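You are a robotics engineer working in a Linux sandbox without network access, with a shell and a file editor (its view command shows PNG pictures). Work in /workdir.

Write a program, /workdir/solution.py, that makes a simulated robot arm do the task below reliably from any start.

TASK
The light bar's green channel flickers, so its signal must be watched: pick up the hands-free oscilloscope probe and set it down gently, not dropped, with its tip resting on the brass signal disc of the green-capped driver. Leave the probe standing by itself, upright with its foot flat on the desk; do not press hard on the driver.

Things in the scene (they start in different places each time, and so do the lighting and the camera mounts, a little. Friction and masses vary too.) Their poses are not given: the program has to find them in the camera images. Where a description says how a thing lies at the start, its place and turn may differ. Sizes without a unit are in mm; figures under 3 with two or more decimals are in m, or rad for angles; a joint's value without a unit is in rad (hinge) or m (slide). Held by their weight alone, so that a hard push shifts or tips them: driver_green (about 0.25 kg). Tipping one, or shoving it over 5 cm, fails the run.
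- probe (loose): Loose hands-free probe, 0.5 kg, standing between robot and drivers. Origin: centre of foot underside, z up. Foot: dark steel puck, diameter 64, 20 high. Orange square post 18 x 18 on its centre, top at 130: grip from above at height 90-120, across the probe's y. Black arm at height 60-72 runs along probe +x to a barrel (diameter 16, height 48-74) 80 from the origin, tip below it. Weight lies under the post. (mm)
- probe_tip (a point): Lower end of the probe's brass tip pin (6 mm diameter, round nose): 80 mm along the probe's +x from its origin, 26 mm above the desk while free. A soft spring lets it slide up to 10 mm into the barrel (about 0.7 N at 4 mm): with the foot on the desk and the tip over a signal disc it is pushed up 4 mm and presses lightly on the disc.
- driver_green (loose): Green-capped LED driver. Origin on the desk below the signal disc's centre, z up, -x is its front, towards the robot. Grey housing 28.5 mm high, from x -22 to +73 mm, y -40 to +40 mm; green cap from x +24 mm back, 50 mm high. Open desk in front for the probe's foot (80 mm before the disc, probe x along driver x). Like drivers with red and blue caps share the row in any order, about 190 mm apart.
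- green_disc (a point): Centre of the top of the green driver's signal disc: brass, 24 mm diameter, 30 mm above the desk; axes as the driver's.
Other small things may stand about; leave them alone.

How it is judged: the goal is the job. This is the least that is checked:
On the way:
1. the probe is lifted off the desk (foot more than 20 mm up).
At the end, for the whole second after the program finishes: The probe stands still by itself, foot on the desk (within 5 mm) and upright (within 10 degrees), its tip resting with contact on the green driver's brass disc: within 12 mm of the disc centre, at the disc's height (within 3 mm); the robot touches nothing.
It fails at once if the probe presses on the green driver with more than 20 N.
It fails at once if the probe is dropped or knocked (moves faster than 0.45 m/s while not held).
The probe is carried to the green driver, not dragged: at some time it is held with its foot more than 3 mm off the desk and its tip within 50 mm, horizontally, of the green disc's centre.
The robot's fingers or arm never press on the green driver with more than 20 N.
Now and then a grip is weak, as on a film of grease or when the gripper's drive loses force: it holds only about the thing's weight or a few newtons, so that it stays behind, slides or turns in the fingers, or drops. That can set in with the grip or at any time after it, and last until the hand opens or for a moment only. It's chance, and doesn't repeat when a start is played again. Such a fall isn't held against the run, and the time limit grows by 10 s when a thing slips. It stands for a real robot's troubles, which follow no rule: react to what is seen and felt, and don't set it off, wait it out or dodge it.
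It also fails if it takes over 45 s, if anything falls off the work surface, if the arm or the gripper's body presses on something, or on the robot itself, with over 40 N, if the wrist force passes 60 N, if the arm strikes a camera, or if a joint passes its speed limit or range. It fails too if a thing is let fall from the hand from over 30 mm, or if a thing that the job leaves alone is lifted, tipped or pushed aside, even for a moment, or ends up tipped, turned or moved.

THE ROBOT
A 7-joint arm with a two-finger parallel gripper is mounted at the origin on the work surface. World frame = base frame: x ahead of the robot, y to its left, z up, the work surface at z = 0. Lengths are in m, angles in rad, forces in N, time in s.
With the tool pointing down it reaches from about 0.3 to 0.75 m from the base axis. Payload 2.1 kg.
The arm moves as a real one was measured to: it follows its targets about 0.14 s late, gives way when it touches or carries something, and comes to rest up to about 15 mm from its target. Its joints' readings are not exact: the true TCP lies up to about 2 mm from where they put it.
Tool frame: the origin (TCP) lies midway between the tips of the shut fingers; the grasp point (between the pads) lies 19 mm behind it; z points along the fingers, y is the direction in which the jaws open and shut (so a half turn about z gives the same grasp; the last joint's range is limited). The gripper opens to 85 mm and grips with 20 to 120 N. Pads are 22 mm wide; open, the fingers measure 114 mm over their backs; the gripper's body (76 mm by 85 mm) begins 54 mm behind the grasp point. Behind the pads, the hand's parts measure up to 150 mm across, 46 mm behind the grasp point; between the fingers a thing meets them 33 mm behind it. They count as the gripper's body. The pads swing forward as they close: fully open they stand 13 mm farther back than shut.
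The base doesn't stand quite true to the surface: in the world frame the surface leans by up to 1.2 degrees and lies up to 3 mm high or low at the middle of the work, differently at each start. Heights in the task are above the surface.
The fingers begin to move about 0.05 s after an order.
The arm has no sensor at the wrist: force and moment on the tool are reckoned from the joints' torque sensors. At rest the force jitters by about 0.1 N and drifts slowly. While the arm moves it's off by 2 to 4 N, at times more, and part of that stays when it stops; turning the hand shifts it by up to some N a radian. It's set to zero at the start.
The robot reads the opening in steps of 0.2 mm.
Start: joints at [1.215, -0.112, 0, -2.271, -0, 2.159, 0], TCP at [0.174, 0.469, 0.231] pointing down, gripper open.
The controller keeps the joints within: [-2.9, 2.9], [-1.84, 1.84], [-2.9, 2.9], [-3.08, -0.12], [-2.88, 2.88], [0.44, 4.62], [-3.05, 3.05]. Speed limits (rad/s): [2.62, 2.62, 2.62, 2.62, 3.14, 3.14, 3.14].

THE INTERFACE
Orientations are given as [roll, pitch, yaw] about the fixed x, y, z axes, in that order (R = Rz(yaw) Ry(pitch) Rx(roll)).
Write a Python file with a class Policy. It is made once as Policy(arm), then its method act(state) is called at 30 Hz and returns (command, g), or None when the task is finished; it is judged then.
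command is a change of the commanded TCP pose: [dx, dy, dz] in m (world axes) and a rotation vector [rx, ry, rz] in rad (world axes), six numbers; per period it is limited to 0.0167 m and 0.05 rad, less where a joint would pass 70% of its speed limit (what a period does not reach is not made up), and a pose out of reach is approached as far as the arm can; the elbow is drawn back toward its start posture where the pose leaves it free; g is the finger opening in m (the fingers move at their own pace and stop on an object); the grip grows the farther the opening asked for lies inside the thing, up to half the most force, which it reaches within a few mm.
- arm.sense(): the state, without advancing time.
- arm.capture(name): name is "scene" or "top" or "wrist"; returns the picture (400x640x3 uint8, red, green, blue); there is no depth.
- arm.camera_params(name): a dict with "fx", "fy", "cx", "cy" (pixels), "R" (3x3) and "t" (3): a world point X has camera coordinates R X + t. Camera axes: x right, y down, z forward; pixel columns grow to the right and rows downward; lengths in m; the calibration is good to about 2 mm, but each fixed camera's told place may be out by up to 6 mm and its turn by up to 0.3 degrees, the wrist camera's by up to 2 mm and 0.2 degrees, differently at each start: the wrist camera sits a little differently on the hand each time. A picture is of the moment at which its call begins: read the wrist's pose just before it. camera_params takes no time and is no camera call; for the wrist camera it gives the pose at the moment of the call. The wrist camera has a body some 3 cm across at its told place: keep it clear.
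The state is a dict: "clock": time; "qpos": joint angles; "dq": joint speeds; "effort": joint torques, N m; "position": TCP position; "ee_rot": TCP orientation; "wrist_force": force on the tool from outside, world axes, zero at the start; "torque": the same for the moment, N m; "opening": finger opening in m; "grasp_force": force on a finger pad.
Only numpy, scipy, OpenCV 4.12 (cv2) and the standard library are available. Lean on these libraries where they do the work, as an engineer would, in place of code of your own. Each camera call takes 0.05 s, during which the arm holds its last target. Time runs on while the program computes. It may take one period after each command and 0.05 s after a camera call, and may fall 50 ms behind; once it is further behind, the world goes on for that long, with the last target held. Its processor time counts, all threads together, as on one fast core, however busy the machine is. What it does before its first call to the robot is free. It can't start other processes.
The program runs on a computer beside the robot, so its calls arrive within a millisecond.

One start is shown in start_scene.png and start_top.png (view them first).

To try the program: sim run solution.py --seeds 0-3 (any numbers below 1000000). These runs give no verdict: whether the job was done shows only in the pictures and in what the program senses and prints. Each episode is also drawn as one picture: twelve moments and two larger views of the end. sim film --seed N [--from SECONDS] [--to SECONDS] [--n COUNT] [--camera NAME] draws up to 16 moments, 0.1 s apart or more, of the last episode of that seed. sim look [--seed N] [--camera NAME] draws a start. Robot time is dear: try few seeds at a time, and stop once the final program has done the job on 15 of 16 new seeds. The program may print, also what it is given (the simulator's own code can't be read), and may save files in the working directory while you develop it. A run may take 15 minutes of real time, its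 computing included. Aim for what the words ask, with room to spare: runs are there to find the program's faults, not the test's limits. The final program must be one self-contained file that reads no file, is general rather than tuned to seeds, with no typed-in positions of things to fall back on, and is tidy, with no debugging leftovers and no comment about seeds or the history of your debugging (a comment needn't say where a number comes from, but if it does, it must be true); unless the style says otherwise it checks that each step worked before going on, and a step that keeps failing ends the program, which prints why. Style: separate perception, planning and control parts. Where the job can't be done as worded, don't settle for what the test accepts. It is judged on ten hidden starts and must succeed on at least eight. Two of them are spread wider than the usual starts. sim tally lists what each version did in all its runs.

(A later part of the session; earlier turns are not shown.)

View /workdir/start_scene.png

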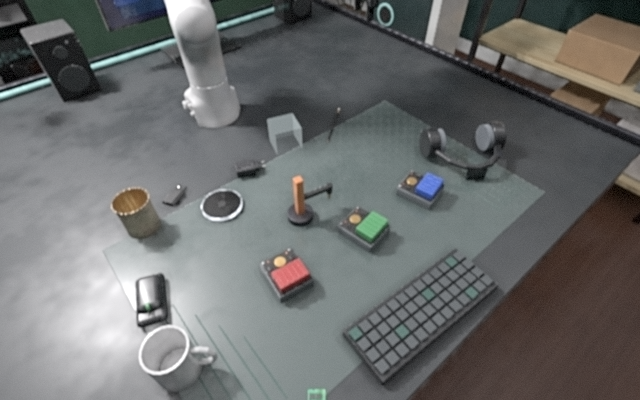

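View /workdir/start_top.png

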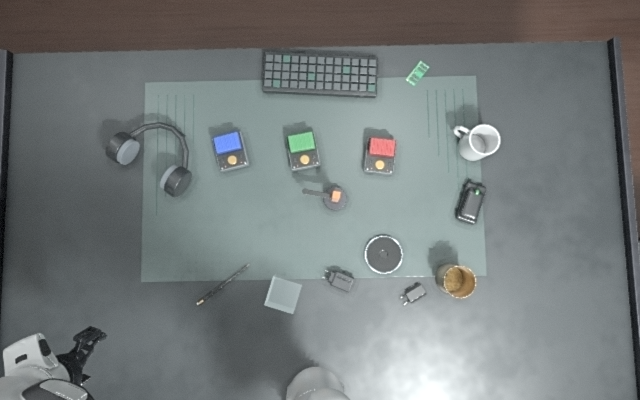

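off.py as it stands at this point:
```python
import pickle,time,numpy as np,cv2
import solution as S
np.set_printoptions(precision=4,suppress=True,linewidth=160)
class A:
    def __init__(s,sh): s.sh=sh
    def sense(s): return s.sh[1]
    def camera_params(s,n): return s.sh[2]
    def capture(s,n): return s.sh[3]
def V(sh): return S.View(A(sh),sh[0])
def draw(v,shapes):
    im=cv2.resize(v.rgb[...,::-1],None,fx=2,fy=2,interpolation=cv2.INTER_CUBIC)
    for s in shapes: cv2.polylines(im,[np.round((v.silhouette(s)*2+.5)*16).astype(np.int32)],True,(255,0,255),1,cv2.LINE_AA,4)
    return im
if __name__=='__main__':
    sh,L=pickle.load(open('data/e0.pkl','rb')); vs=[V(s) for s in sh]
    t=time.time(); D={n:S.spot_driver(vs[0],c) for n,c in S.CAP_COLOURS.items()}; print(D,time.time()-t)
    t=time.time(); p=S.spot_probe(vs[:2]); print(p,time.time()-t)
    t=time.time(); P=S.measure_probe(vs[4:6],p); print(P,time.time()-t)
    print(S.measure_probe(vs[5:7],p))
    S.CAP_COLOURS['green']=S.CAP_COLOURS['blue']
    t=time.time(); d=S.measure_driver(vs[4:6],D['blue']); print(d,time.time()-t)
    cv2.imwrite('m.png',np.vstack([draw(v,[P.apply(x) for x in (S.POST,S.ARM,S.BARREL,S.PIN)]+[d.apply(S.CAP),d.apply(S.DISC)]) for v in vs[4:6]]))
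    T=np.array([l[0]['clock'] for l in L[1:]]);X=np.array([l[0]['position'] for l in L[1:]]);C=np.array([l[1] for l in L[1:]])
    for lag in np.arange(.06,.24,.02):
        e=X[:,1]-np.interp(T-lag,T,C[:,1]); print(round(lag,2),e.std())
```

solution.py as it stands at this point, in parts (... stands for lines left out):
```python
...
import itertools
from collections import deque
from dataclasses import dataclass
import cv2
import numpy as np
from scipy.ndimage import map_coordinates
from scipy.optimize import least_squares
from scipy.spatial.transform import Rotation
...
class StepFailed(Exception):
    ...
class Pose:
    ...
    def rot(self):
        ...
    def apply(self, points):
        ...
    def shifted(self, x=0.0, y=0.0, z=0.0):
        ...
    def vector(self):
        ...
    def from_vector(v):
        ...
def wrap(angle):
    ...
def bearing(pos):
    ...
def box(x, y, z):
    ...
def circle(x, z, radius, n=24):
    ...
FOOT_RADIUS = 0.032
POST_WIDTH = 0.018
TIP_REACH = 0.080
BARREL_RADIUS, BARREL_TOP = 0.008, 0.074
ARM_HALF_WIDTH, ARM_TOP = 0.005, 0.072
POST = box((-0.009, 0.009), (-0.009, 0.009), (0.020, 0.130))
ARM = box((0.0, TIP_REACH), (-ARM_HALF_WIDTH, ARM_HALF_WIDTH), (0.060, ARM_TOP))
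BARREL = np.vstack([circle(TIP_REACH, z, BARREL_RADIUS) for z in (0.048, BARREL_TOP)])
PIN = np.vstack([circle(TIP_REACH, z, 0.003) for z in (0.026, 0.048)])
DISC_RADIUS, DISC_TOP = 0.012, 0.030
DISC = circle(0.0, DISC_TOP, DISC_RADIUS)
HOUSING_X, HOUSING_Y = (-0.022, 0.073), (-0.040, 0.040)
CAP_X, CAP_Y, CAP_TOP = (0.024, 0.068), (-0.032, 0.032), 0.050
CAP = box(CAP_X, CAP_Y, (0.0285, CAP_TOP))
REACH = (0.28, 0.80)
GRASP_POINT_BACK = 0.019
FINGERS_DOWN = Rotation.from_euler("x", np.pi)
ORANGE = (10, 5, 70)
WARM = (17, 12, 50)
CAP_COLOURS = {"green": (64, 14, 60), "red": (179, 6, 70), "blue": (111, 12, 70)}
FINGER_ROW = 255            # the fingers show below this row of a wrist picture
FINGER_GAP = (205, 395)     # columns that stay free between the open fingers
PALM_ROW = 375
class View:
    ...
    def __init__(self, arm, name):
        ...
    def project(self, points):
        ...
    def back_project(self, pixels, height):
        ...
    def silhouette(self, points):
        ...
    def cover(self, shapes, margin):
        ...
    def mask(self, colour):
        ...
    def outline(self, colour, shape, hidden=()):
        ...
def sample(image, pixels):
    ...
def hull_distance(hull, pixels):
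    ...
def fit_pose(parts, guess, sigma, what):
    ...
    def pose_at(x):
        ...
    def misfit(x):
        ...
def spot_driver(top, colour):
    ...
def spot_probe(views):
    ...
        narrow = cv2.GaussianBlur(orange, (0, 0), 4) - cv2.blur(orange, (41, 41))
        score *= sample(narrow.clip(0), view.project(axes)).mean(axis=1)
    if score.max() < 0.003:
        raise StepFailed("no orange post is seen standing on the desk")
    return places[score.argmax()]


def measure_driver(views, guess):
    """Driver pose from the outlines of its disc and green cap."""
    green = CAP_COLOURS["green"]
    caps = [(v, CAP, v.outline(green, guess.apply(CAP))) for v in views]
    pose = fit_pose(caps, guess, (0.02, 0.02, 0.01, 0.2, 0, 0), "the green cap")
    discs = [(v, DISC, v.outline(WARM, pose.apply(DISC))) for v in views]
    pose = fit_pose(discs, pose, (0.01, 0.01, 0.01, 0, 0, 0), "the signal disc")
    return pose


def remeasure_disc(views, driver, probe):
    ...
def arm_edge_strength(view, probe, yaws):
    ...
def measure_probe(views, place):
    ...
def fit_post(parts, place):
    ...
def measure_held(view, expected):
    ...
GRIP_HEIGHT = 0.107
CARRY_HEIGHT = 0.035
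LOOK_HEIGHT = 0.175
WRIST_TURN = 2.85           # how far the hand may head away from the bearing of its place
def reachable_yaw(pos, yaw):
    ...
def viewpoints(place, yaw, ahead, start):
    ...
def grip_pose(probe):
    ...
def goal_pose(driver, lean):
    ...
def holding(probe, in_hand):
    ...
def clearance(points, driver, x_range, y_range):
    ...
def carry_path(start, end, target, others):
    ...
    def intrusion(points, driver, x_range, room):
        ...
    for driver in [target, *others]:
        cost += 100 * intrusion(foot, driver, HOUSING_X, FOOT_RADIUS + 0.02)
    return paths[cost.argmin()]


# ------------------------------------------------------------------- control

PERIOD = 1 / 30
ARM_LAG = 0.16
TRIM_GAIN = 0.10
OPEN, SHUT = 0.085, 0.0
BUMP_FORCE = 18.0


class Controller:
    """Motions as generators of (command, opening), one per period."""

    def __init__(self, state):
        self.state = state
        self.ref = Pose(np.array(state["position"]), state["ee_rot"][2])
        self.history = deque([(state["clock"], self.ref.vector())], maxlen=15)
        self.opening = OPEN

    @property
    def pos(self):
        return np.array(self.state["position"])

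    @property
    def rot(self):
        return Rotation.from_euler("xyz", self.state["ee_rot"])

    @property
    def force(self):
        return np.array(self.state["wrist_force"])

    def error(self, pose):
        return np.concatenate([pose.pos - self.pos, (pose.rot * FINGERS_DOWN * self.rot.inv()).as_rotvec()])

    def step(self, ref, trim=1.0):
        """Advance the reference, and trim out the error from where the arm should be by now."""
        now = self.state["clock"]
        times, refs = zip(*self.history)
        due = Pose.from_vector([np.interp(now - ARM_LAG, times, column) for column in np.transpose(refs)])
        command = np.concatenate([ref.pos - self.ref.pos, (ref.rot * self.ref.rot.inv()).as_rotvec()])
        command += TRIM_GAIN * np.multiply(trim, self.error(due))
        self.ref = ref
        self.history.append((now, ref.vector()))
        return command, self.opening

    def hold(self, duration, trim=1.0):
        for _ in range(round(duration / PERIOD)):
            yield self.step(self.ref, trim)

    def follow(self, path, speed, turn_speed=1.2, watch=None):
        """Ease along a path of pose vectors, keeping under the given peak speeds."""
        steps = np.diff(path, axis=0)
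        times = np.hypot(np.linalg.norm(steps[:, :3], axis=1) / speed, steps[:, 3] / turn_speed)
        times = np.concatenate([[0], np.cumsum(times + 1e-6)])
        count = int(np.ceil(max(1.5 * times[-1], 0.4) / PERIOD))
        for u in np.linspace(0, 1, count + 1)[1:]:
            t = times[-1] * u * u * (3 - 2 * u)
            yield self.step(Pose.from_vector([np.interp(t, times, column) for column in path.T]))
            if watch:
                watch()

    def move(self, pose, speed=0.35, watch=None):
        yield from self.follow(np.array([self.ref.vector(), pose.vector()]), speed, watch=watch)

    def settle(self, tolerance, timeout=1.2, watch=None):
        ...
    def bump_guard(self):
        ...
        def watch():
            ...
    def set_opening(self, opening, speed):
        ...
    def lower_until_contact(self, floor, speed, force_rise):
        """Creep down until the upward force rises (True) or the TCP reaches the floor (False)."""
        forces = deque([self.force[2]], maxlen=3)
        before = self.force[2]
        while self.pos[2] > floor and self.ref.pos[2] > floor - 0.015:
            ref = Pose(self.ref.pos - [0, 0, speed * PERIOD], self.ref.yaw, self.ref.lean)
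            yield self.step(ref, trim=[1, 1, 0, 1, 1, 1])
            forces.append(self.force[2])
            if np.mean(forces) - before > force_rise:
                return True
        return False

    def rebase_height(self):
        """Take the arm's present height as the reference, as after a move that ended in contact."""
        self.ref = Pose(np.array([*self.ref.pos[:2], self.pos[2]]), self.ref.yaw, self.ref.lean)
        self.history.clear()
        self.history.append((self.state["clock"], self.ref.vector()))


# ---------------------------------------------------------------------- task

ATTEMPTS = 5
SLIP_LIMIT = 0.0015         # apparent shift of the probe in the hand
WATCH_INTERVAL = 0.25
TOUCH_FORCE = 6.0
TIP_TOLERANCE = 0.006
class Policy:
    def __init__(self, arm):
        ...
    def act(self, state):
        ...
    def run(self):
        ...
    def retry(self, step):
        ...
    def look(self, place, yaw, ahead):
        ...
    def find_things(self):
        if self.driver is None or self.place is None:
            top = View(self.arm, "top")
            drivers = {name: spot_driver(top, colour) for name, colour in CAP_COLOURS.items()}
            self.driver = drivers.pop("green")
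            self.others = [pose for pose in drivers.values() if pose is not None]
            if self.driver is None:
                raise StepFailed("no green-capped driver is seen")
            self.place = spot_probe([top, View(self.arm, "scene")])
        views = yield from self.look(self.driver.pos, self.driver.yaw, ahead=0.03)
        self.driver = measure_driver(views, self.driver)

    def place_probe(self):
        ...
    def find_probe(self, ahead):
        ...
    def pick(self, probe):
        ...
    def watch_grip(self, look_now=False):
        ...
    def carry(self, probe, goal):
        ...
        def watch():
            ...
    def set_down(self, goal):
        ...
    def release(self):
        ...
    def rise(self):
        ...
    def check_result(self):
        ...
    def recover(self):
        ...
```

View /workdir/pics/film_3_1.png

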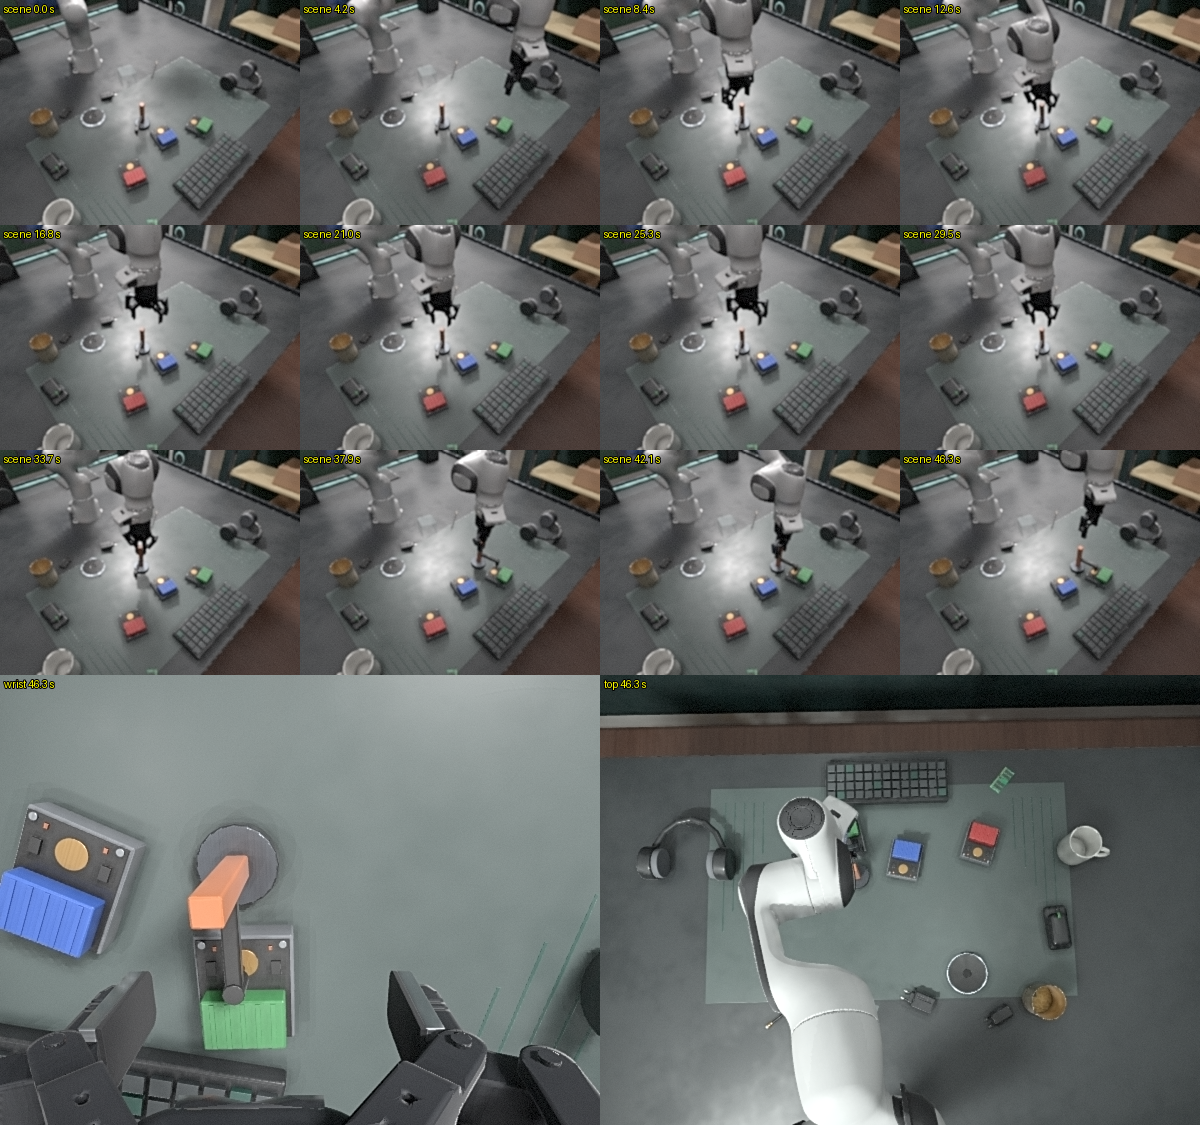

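```bash
cd /workdir; cat > v1.py <<'E'
from off import *
a=pickle.load(open('data/r2243435.pkl','rb'))[0]; b=pickle.load(open('data/r2243494.pkl','rb'))[0]
T=[]
for sh in [a[6],a[8],a[9],a[15],a[30],b[8],b[20],b[27],b[39],b[42],b[44],b[45]]:
    v=V(sh); im=v.rgb[130:400,200:400,::-1].copy(); m=v.mask(S.WARM)[130:400,200:400]
    im=cv2.resize(im,None,fx=2,fy=2); m=cv2.resize(m,None,fx=2,fy=2,interpolation=0)
    cv2.drawContours(im,cv2.findContours(m,0,1)[0],-1,(255,0,0),1); T.append(im)
cv2.imwrite('m.png',np.vstack([np.hstack(T[i:i+4]) for i in (0,4,8)]))
T=[]
for f,ks in(('data/r2243435.pkl',(0,3)),('data/r2243494.pkl',(2,))):
  SH,L,EV=pickle.load(open(f,'rb')); E=[e for e in EV if e[0]=='measure_probe']
  for k in ks:
    e=E[k]; P=S.Pose.from_vector(e[3]); row=[]
    for sh in SH[e[2]-2:e[2]]:
        v=V(sh); im=draw(v,[P.apply(x) for x in (S.POST,S.BARREL,S.circle(0,.02,.032,48))]); c=(v.project(P.apply([.02,0,.06]))*2).astype(int)
        im=cv2.copyMakeBorder(im,200,200,200,200,0); row.append(cv2.resize(im[c[1]:c[1]+400,c[0]:c[0]+400],None,fx=1.5,fy=1.5))
    T.append(np.hstack(row))
cv2.imwrite('m2.png',np.vstack(T))
cv2.imwrite('m3.png',np.vstack([np.hstack([V(s).rgb[...,::-1] for s in b[i:i+2]]) for i in(2,4)]))
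E
python3 v1.py
```

View /workdir/m.png

View /workdir/m2.png

View /workdir/m3.png

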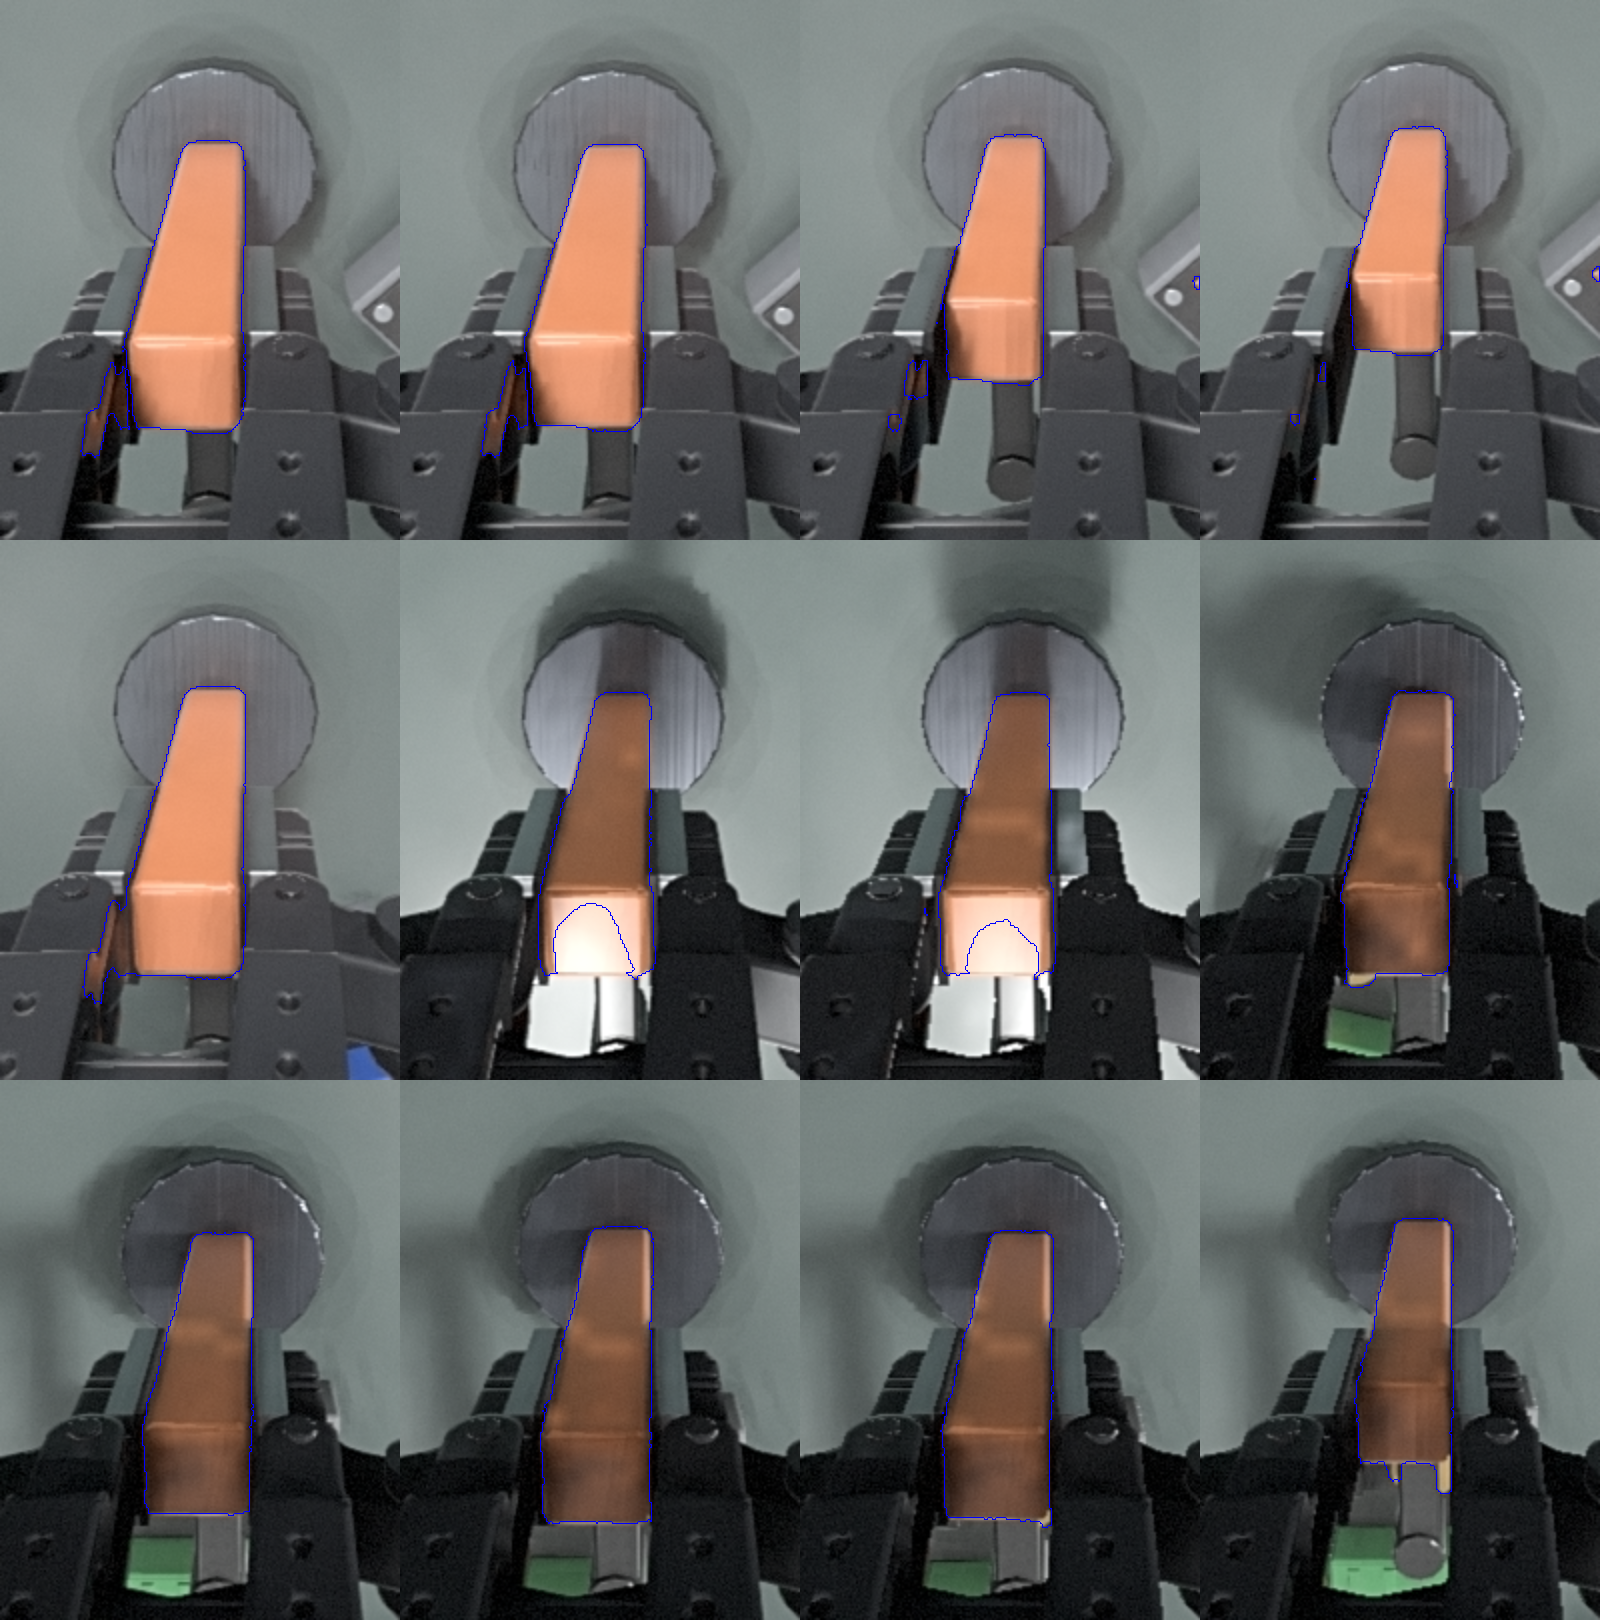

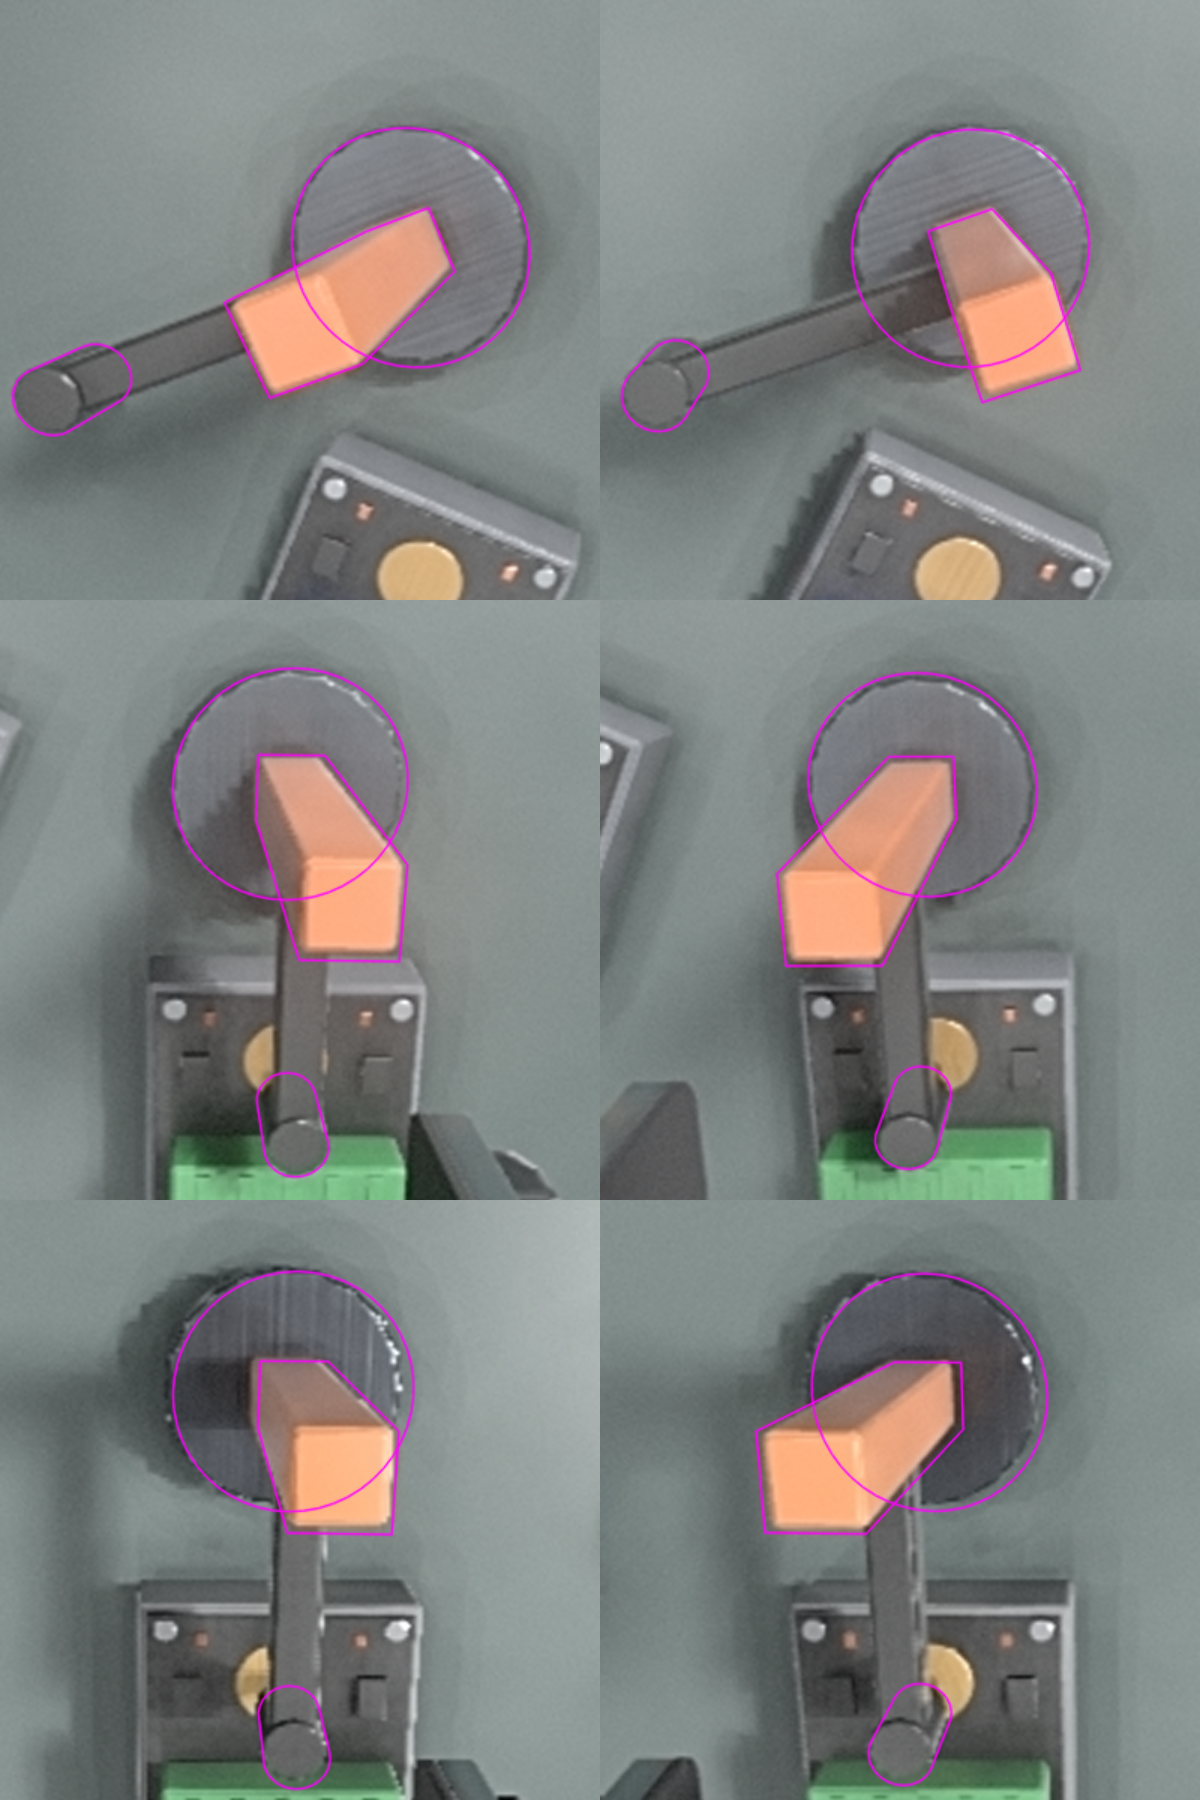

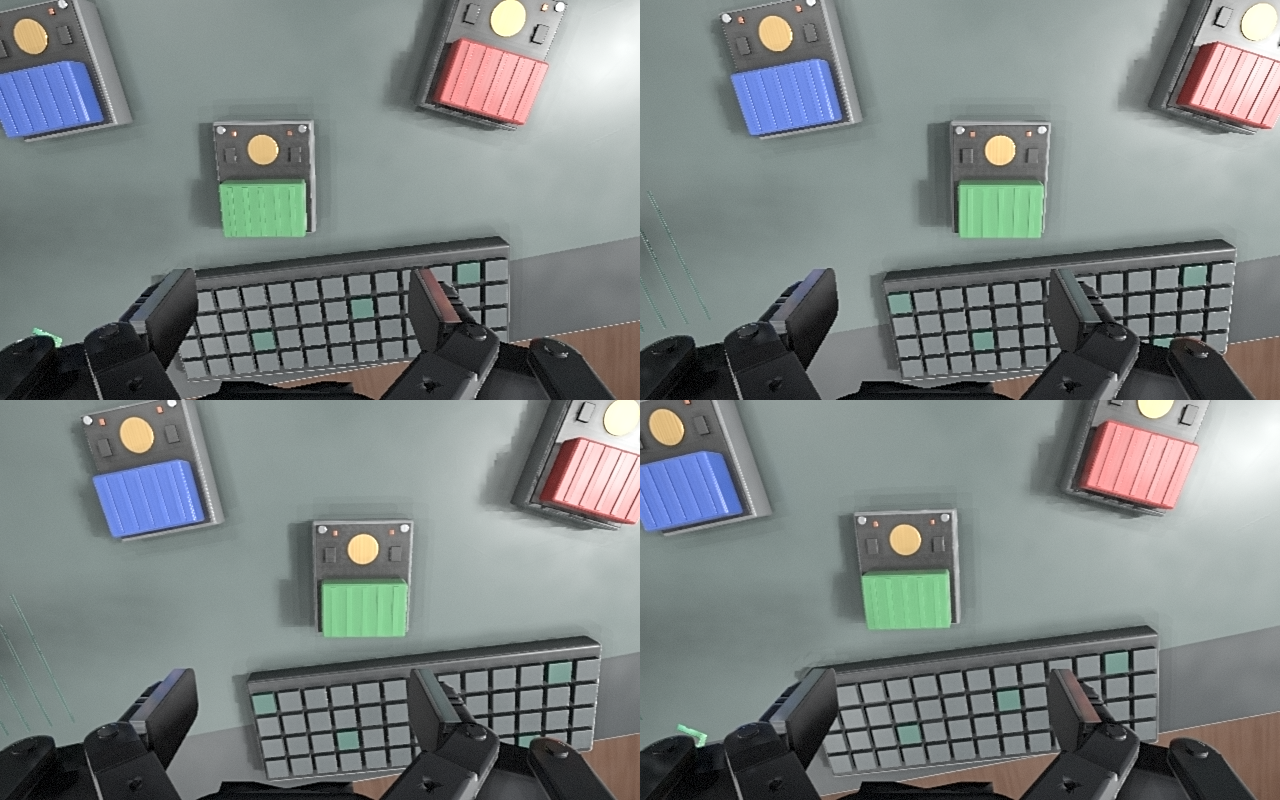

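```bash
cd /workdir; cat > sysid.py <<'E'
import pickle,numpy as np
from scipy.optimize import least_squares
np.set_printoptions(precision=4,suppress=True,linewidth=160)
SH,L,EV=pickle.load(open('data/r2243435.pkl','rb')); L=L[:-1]
T=np.array([l[0]['clock'] for l in L]);X=np.array([l[0]['position'] for l in L]);C=np.array([l[2][0][:3] for l in L]);U=X[0]+np.cumsum(C,0)
print(np.abs(C).max(0),np.linalg.norm(C,axis=1).max())
Ts=T+np.array([0.05 if 0 else 0 for _ in T]); Ts[:-1]=T[1:]-1/30
for t in(3,4,5,6,8,12,20,28,44): i=np.searchsorted(T,t); print(t,(U[i]-X[i])*1e3)
def sim(p,ax,a,b):
    w,dk,tau,f,off=p; dt=.002; t=np.arange(T[a],T[b],dt)
    tt=np.repeat(Ts,2)+np.tile([-.004,.004],len(Ts)); uu=np.r_[U[0,ax],np.repeat(U[:,ax],2)[:-1]]
    u=np.interp(t-tau,tt,uu)+off; x=X[a,ax];v=0;o=[]
    for ui in u:
        v=(v+dt*w*w*(ui-x))/(1+dt*w*w*dk); s=dt*w*w*f
        v=np.sign(v)*max(abs(v)-s,0); x+=v*dt;o.append(x)
    return np.interp(T[a:b],t,o)-X[a:b,ax]
for a,b in((5.7,12.8),(16.3,22.8),(24.8,31.3)):
  a,b=np.searchsorted(T,[a,b])
  for ax in range(3):
    r=least_squares(sim,[10,.1,.04,.003,0],args=(ax,a,b),x_scale=[3,.03,.02,.002,.002],diff_step=1e-2,bounds=([2,0,0,0,-.05],[60,1,.2,.02,.05])); print(ax,r.x,r.fun.std()*1e3)
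E
python3 sysid.py; cat > v2.py <<'E'
from off import *
from scipy.optimize import least_squares
for f,i in(('data/r2243435.pkl',2),('data/r2243494.pkl',2),('data/r2243494.pkl',4)):
    SH,L,EV=pickle.load(open(f,'rb')); d=S.Pose.from_vector([e for e in EV if e[0]=='measure_driver'][0][3])
    vs=[V(s) for s in SH[i:i+2]]; E=[v.outline(S.CAP_COLOURS['green'],d.apply(S.CAP)) for v in vs]
    def r(p): return np.concatenate([S.hull_distance(v.silhouette(S.Pose(d.pos,d.yaw+p[4]).apply(S.box(p[:2],p[2:4],(.0285,.05)))),e)+.5 for v,e in zip(vs,E)])
    o=least_squares(r,[.024,.068,-.032,.032,0],loss='soft_l1'); print(o.x,o.fun.std())
E
python3 v2.py
```

```text
[0.0128 0.0097 0.0092] 0.0138345125734655
3 [9.9192 5.3338 3.406 ]
4 [-12.127   -3.3123   7.153 ]
5 [ 6.6623 14.9651  4.0369]
6 [-46.4985 -21.3175   6.8276]
8 [  8.6154 -51.3041   6.8093]
12 [-4.8234  4.0135 11.7444]
20 [-0.4375 -3.8064  7.4884]
28 [11.7072 21.3127 -8.417 ]
44 [-16.088   48.0188   7.6343]
0 [9.0952 0.1595 0.0717 0.0031 0.0005] 1.3904662332734155
1 [10.6966  0.0943  0.0461  0.0042  0.0002] 1.6621498032520061
2 [21.0854  0.0435  0.175   0.0005 -0.0053] 2.981891877687945
0 [8.9041 0.1701 0.0457 0.003  0.0002] 2.2120484555354114
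1 [10.132   0.0953  0.0476  0.0019  0.0001] 1.0200870760402496
2 [16.1702  0.0418  0.1396  0.0031 -0.0047] 2.3741405064399954
0 [10.5048  0.1561  0.0645  0.0028 -0.0003] 2.1516017895996007
1 [8.679  0.0893 0.0108 0.0047 0.0002] 2.0832443933781692
2 [18.3523  0.0285  0.1605  0.0028 -0.0047] 2.2704242437458726
[ 0.0243  0.0675 -0.034   0.0322  0.005 ] 0.7301030093683585
[ 0.0257  0.0667 -0.0336  0.0317 -0.0078] 0.6690219520111471
[ 0.0258  0.0667 -0.0336  0.0316 -0.0037] 0.6522750651249757
```

```bash
cd /workdir; python3 - <<'E'
s=open('solution.py').read()
a=s.index('PERIOD = 1 / 30'); b=s.index('# ---------------------------------------------------------------------- task')
s=s[:a]+'''PERIOD = 1 / 30
STEP_LIMITS = (0.0165, 0.049)
ARM_LAG = 0.16
GAIN_P, GAIN_I, GAIN_D = 1.0, 2.0, 0.05
OPEN, SHUT = 0.085, 0.0
BUMP_FORCE = 18.0
ALL_AXES, NO_AXES, NOT_HEIGHT = np.ones(6, bool), np.zeros(6, bool), np.arange(6) != 2


class Controller:
    """Motions as generators of (command, opening), one per period."""

    def __init__(self, state):
        self.state = state
        self.ref = Pose(np.array(state["position"]), state["ee_rot"][2])
        self.history = deque([(state["clock"] - PERIOD, self.ref.vector())], maxlen=15)
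        self.opening = OPEN
        self.last_error = np.zeros(6)
        self.correction = np.zeros(6)   # how far the arm's target is set off from the reference
        self.integral = np.zeros(6)
        self.backlog = np.zeros(6)      # what did not fit into the last command

    @property
    def pos(self):
        return np.array(self.state["position"])

    @property
    def rot(self):
        return Rotation.from_euler("xyz", self.state["ee_rot"])

    @property
    def force(self):
        return np.array(self.state["wrist_force"])

    def error(self, pose):
        return np.concatenate([pose.pos - self.pos, (pose.rot * FINGERS_DOWN * self.rot.inv()).as_rotvec()])

    def step(self, ref, axes=ALL_AXES):
        """Advance the reference; on the given axes, correct the error from where the arm is due."""
        now = self.state["clock"]
        times, refs = zip(*self.history)
        due = Pose.from_vector([np.interp(now - ARM_LAG, times, column) for column in np.transpose(refs)])
        error = self.error(due)
        self.integral += axes * GAIN_I * PERIOD * error.clip(-INTEGRAL_BAND, INTEGRAL_BAND)
        wanted = self.integral + GAIN_P * error + GAIN_D * (error - self.last_error) / (now - times[-1])
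        change = axes * (wanted - self.correction)
        self.correction += change
        self.backlog += change + np.concatenate([ref.pos - self.ref.pos, (ref.rot * self.ref.rot.inv()).as_rotvec()])
        command = np.concatenate([part * limit / max(np.linalg.norm(part), limit)
                                  for part, limit in zip(np.split(self.backlog, 2), STEP_LIMITS)])
        self.backlog -= command
        self.ref, self.last_error = ref, error
        self.history.append((now, ref.vector()))
        return command, self.opening
'''+s[s.index('\n    def hold(self'):]
s=s.replace("OPEN, SHUT =","INTEGRAL_BAND = np.repeat([0.003, 0.01], 3)\nOPEN, SHUT =")
s=s.replace("duration, trim=1.0","duration, axes=ALL_AXES").replace("self.ref, trim)","self.ref, axes)").replace("trim=0.0","axes=NO_AXES").replace("trim=[1, 1, 0, 1, 1, 1]","axes=NOT_HEIGHT")
open('solution.py','w').write(s)
E
cat solution.py - > gains.py <<'E'
np.set_printoptions(precision=1,suppress=True,linewidth=160)
class Policy(Policy):
    def run(s):
        global GAIN_P,GAIN_I,GAIN_D
        c=s.control
        yield from c.move(Pose(np.array([.5,.05,.24]),0.))
        for GAIN_P,GAIN_I,GAIN_D in[(0.7,2,0),(1,2,.05),(1.5,3,.1),(2,4,.15),(1.5,3,.05)]:
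            print(GAIN_P,GAIN_I,GAIN_D)
            for p,y,v in(([.58,-.03,.24],.5,.35),([.58,-.03,.175],.5,.15),([.5,.05,.24],0,.35)):
                yield from c.move(Pose(np.array(p),y),v)
                E=[];Q=[]
                for i in range(24):
                    yield c.step(c.ref); E.append(c.error(c.ref)*1e3);Q.append(abs(c.state['dq']).max())
                print('  ',*[E[i][:3] for i in(5,8,11,15,23)],'rot',E[11][3:],E[23][3:],'dq',np.array(Q)[[8,15,23]]*100)
E
sim run gains.py --seeds 3
```

```text
seed 3: ran (27.73 s)
  peaks (forces smoothed over 0.04 s; joint_speed as a share of its limit): {'wrist_N': 1.89, 'joint_speed': 0.43}
  printed:
    0.7 2 0
       [-4.3  3.1  3.9] [-4.8  1.   3.3] [-4.8 -0.1  3.5] [-4.8  0.6  3.5] [-4.9  0.6  1.7] rot [11.4 -6.   5.8] [ 5.2 -3.3  6.1] dq [11.1 10.9  9.4]
       [0.3 0.4 3. ] [-0.2  0.6  2.5] [-0.4  0.5  2.2] [-0.6 -0.   1.7] [-0.9 -0.5  1.1] rot [ 1.6 -6.3  1.2] [-2.8 -3.6  0.7] dq [5.9 5.9 5. ]
       [ 0.5 -2.3 -3. ] [ 1.3 -2.1 -2.2] [ 1.3 -1.9 -2.1] [ 1.3 -1.6 -2.1] [ 1.2 -1.2 -2.1] rot [-8.6  3.8 -1.2] [-5.5  4.1 -0.9] dq [1.  0.9 0.8]
    1 2 0.05
       [-1.4  4.   2.1] [-1.3  3.   2. ] [-1.1  2.5  2. ] [-1.1  2.3  2. ] [-1.   1.7  1.7] rot [12.9  1.1  2.2] [12.6  0.1  0.6] dq [1.6 0.5 1.7]
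       [-0.   0.7  1.4] [-0.3  0.7  1.3] [-0.4  0.6  1.3] [-0.6  0.5  1.2] [-0.9  0.4  1.2] rot [ 3.9 -5.6 -0.1] [ 2.5 -4.  -0.1] dq [1.7 1.6 1.4]
       [ 0.2 -1.8 -2.4] [ 0.9 -1.7 -1.6] [ 1.1 -1.6 -1.4] [ 1.  -1.4 -1.4] [ 1.  -0.9 -1.4] rot [-4.   4.5 -2.7] [-4.2  4.5 -1. ] dq [1.3 0.4 0.2]
    1.5 3 0.1
       [-1.6  1.3  1.8] [-1.2  1.   1.9] [-1.3  1.   1.6] [-1.3  0.7  1.7] [-1.3  0.4  1.5] rot [1.7 0.1 2.7] [ 1.6 -0.3  1.4] dq [0.4 0.5 0.5]
       [0.5 0.4 1.1] [0.  0.4 0.9] [0.  0.4 0.9] [-0.   0.5  0.9] [-0.3  0.5  0.8] rot [ 4.  -3.7 -0.9] [ 3.4 -2.7 -0.9] dq [0.4 0.9 0.7]
       [ 1.1  0.2 -2.3] [ 1.7  0.3 -1.6] [ 1.7  0.4 -1.5] [ 1.7  0.7 -1.5] [ 1.7  1.1 -1.2] rot [ 4.1  2.4 -2.9] [ 4.   1.7 -1.4] dq [0.9 0.3 0.8]
    2 4 0.15
       [-1.8  0.8  1.4] [-1.7  0.8  1.4] [-1.7  0.7  1.4] [-1.7  0.7  1.4] [-1.8  0.7  0.7] rot [ 0.8 -3.9 -3.7] [ 0.8 -2.7 -3. ] dq [17.5  0.4  0.5]
       [-1.6  0.2  0.8] [0.8 0.1 1.4] [-0.8  0.1  0.8] [-0.3  0.1  1. ] [-0.3  0.1  1. ] rot [ 1.3  2.4 -2.3] [ 0.8  0.7 -1.6] dq [2.2 0.4 0.6]
       [ 2.5 -0.3 -1.8] [ 2.6 -0.2 -1.4] [ 2.6 -0.2 -1.4] [ 2.5 -0.  -1.4] [ 2.5  0.3 -0.7] rot [ 2.1 -0.4  7. ] [ 2.  -1.4  6.7] dq [16.3  0.4  1.1]
    1.5 3 0.05
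       [-2.4  0.8  1.5] [-2.2  0.4  1.5] [-2.2  0.3  1.5] [-2.2  0.3  1.5] [-2.1 -0.   1.6] rot [-1.8 -0.7 -0.1] [-1.8 -1.  -0.7] dq [0.5 0.2 0.4]
       [-0.1 -0.   1.3] [-0.2 -0.1  1.3] [-0.3 -0.1  1.2] [-0.5 -0.1  1.2] [-0.7 -0.1  0.7] rot [ 0.4 -3.8 -1.1] [ 0.5 -2.3 -1.1] dq [0.2 0.3 0.5]
       [ 1.3 -0.7 -2.3] [ 2.  -0.1 -1.4] [ 2.1  0.1 -1.2] [ 2.1  0.2 -1.2] [ 2.1  0.7 -1.2] rot [3.  0.4 1.5] [2.9 0.4 2.5] dq [1.2 0.3 0.3]
seed 3 drawn, picture: /workdir/pics/film_4_3.png
1 run
```

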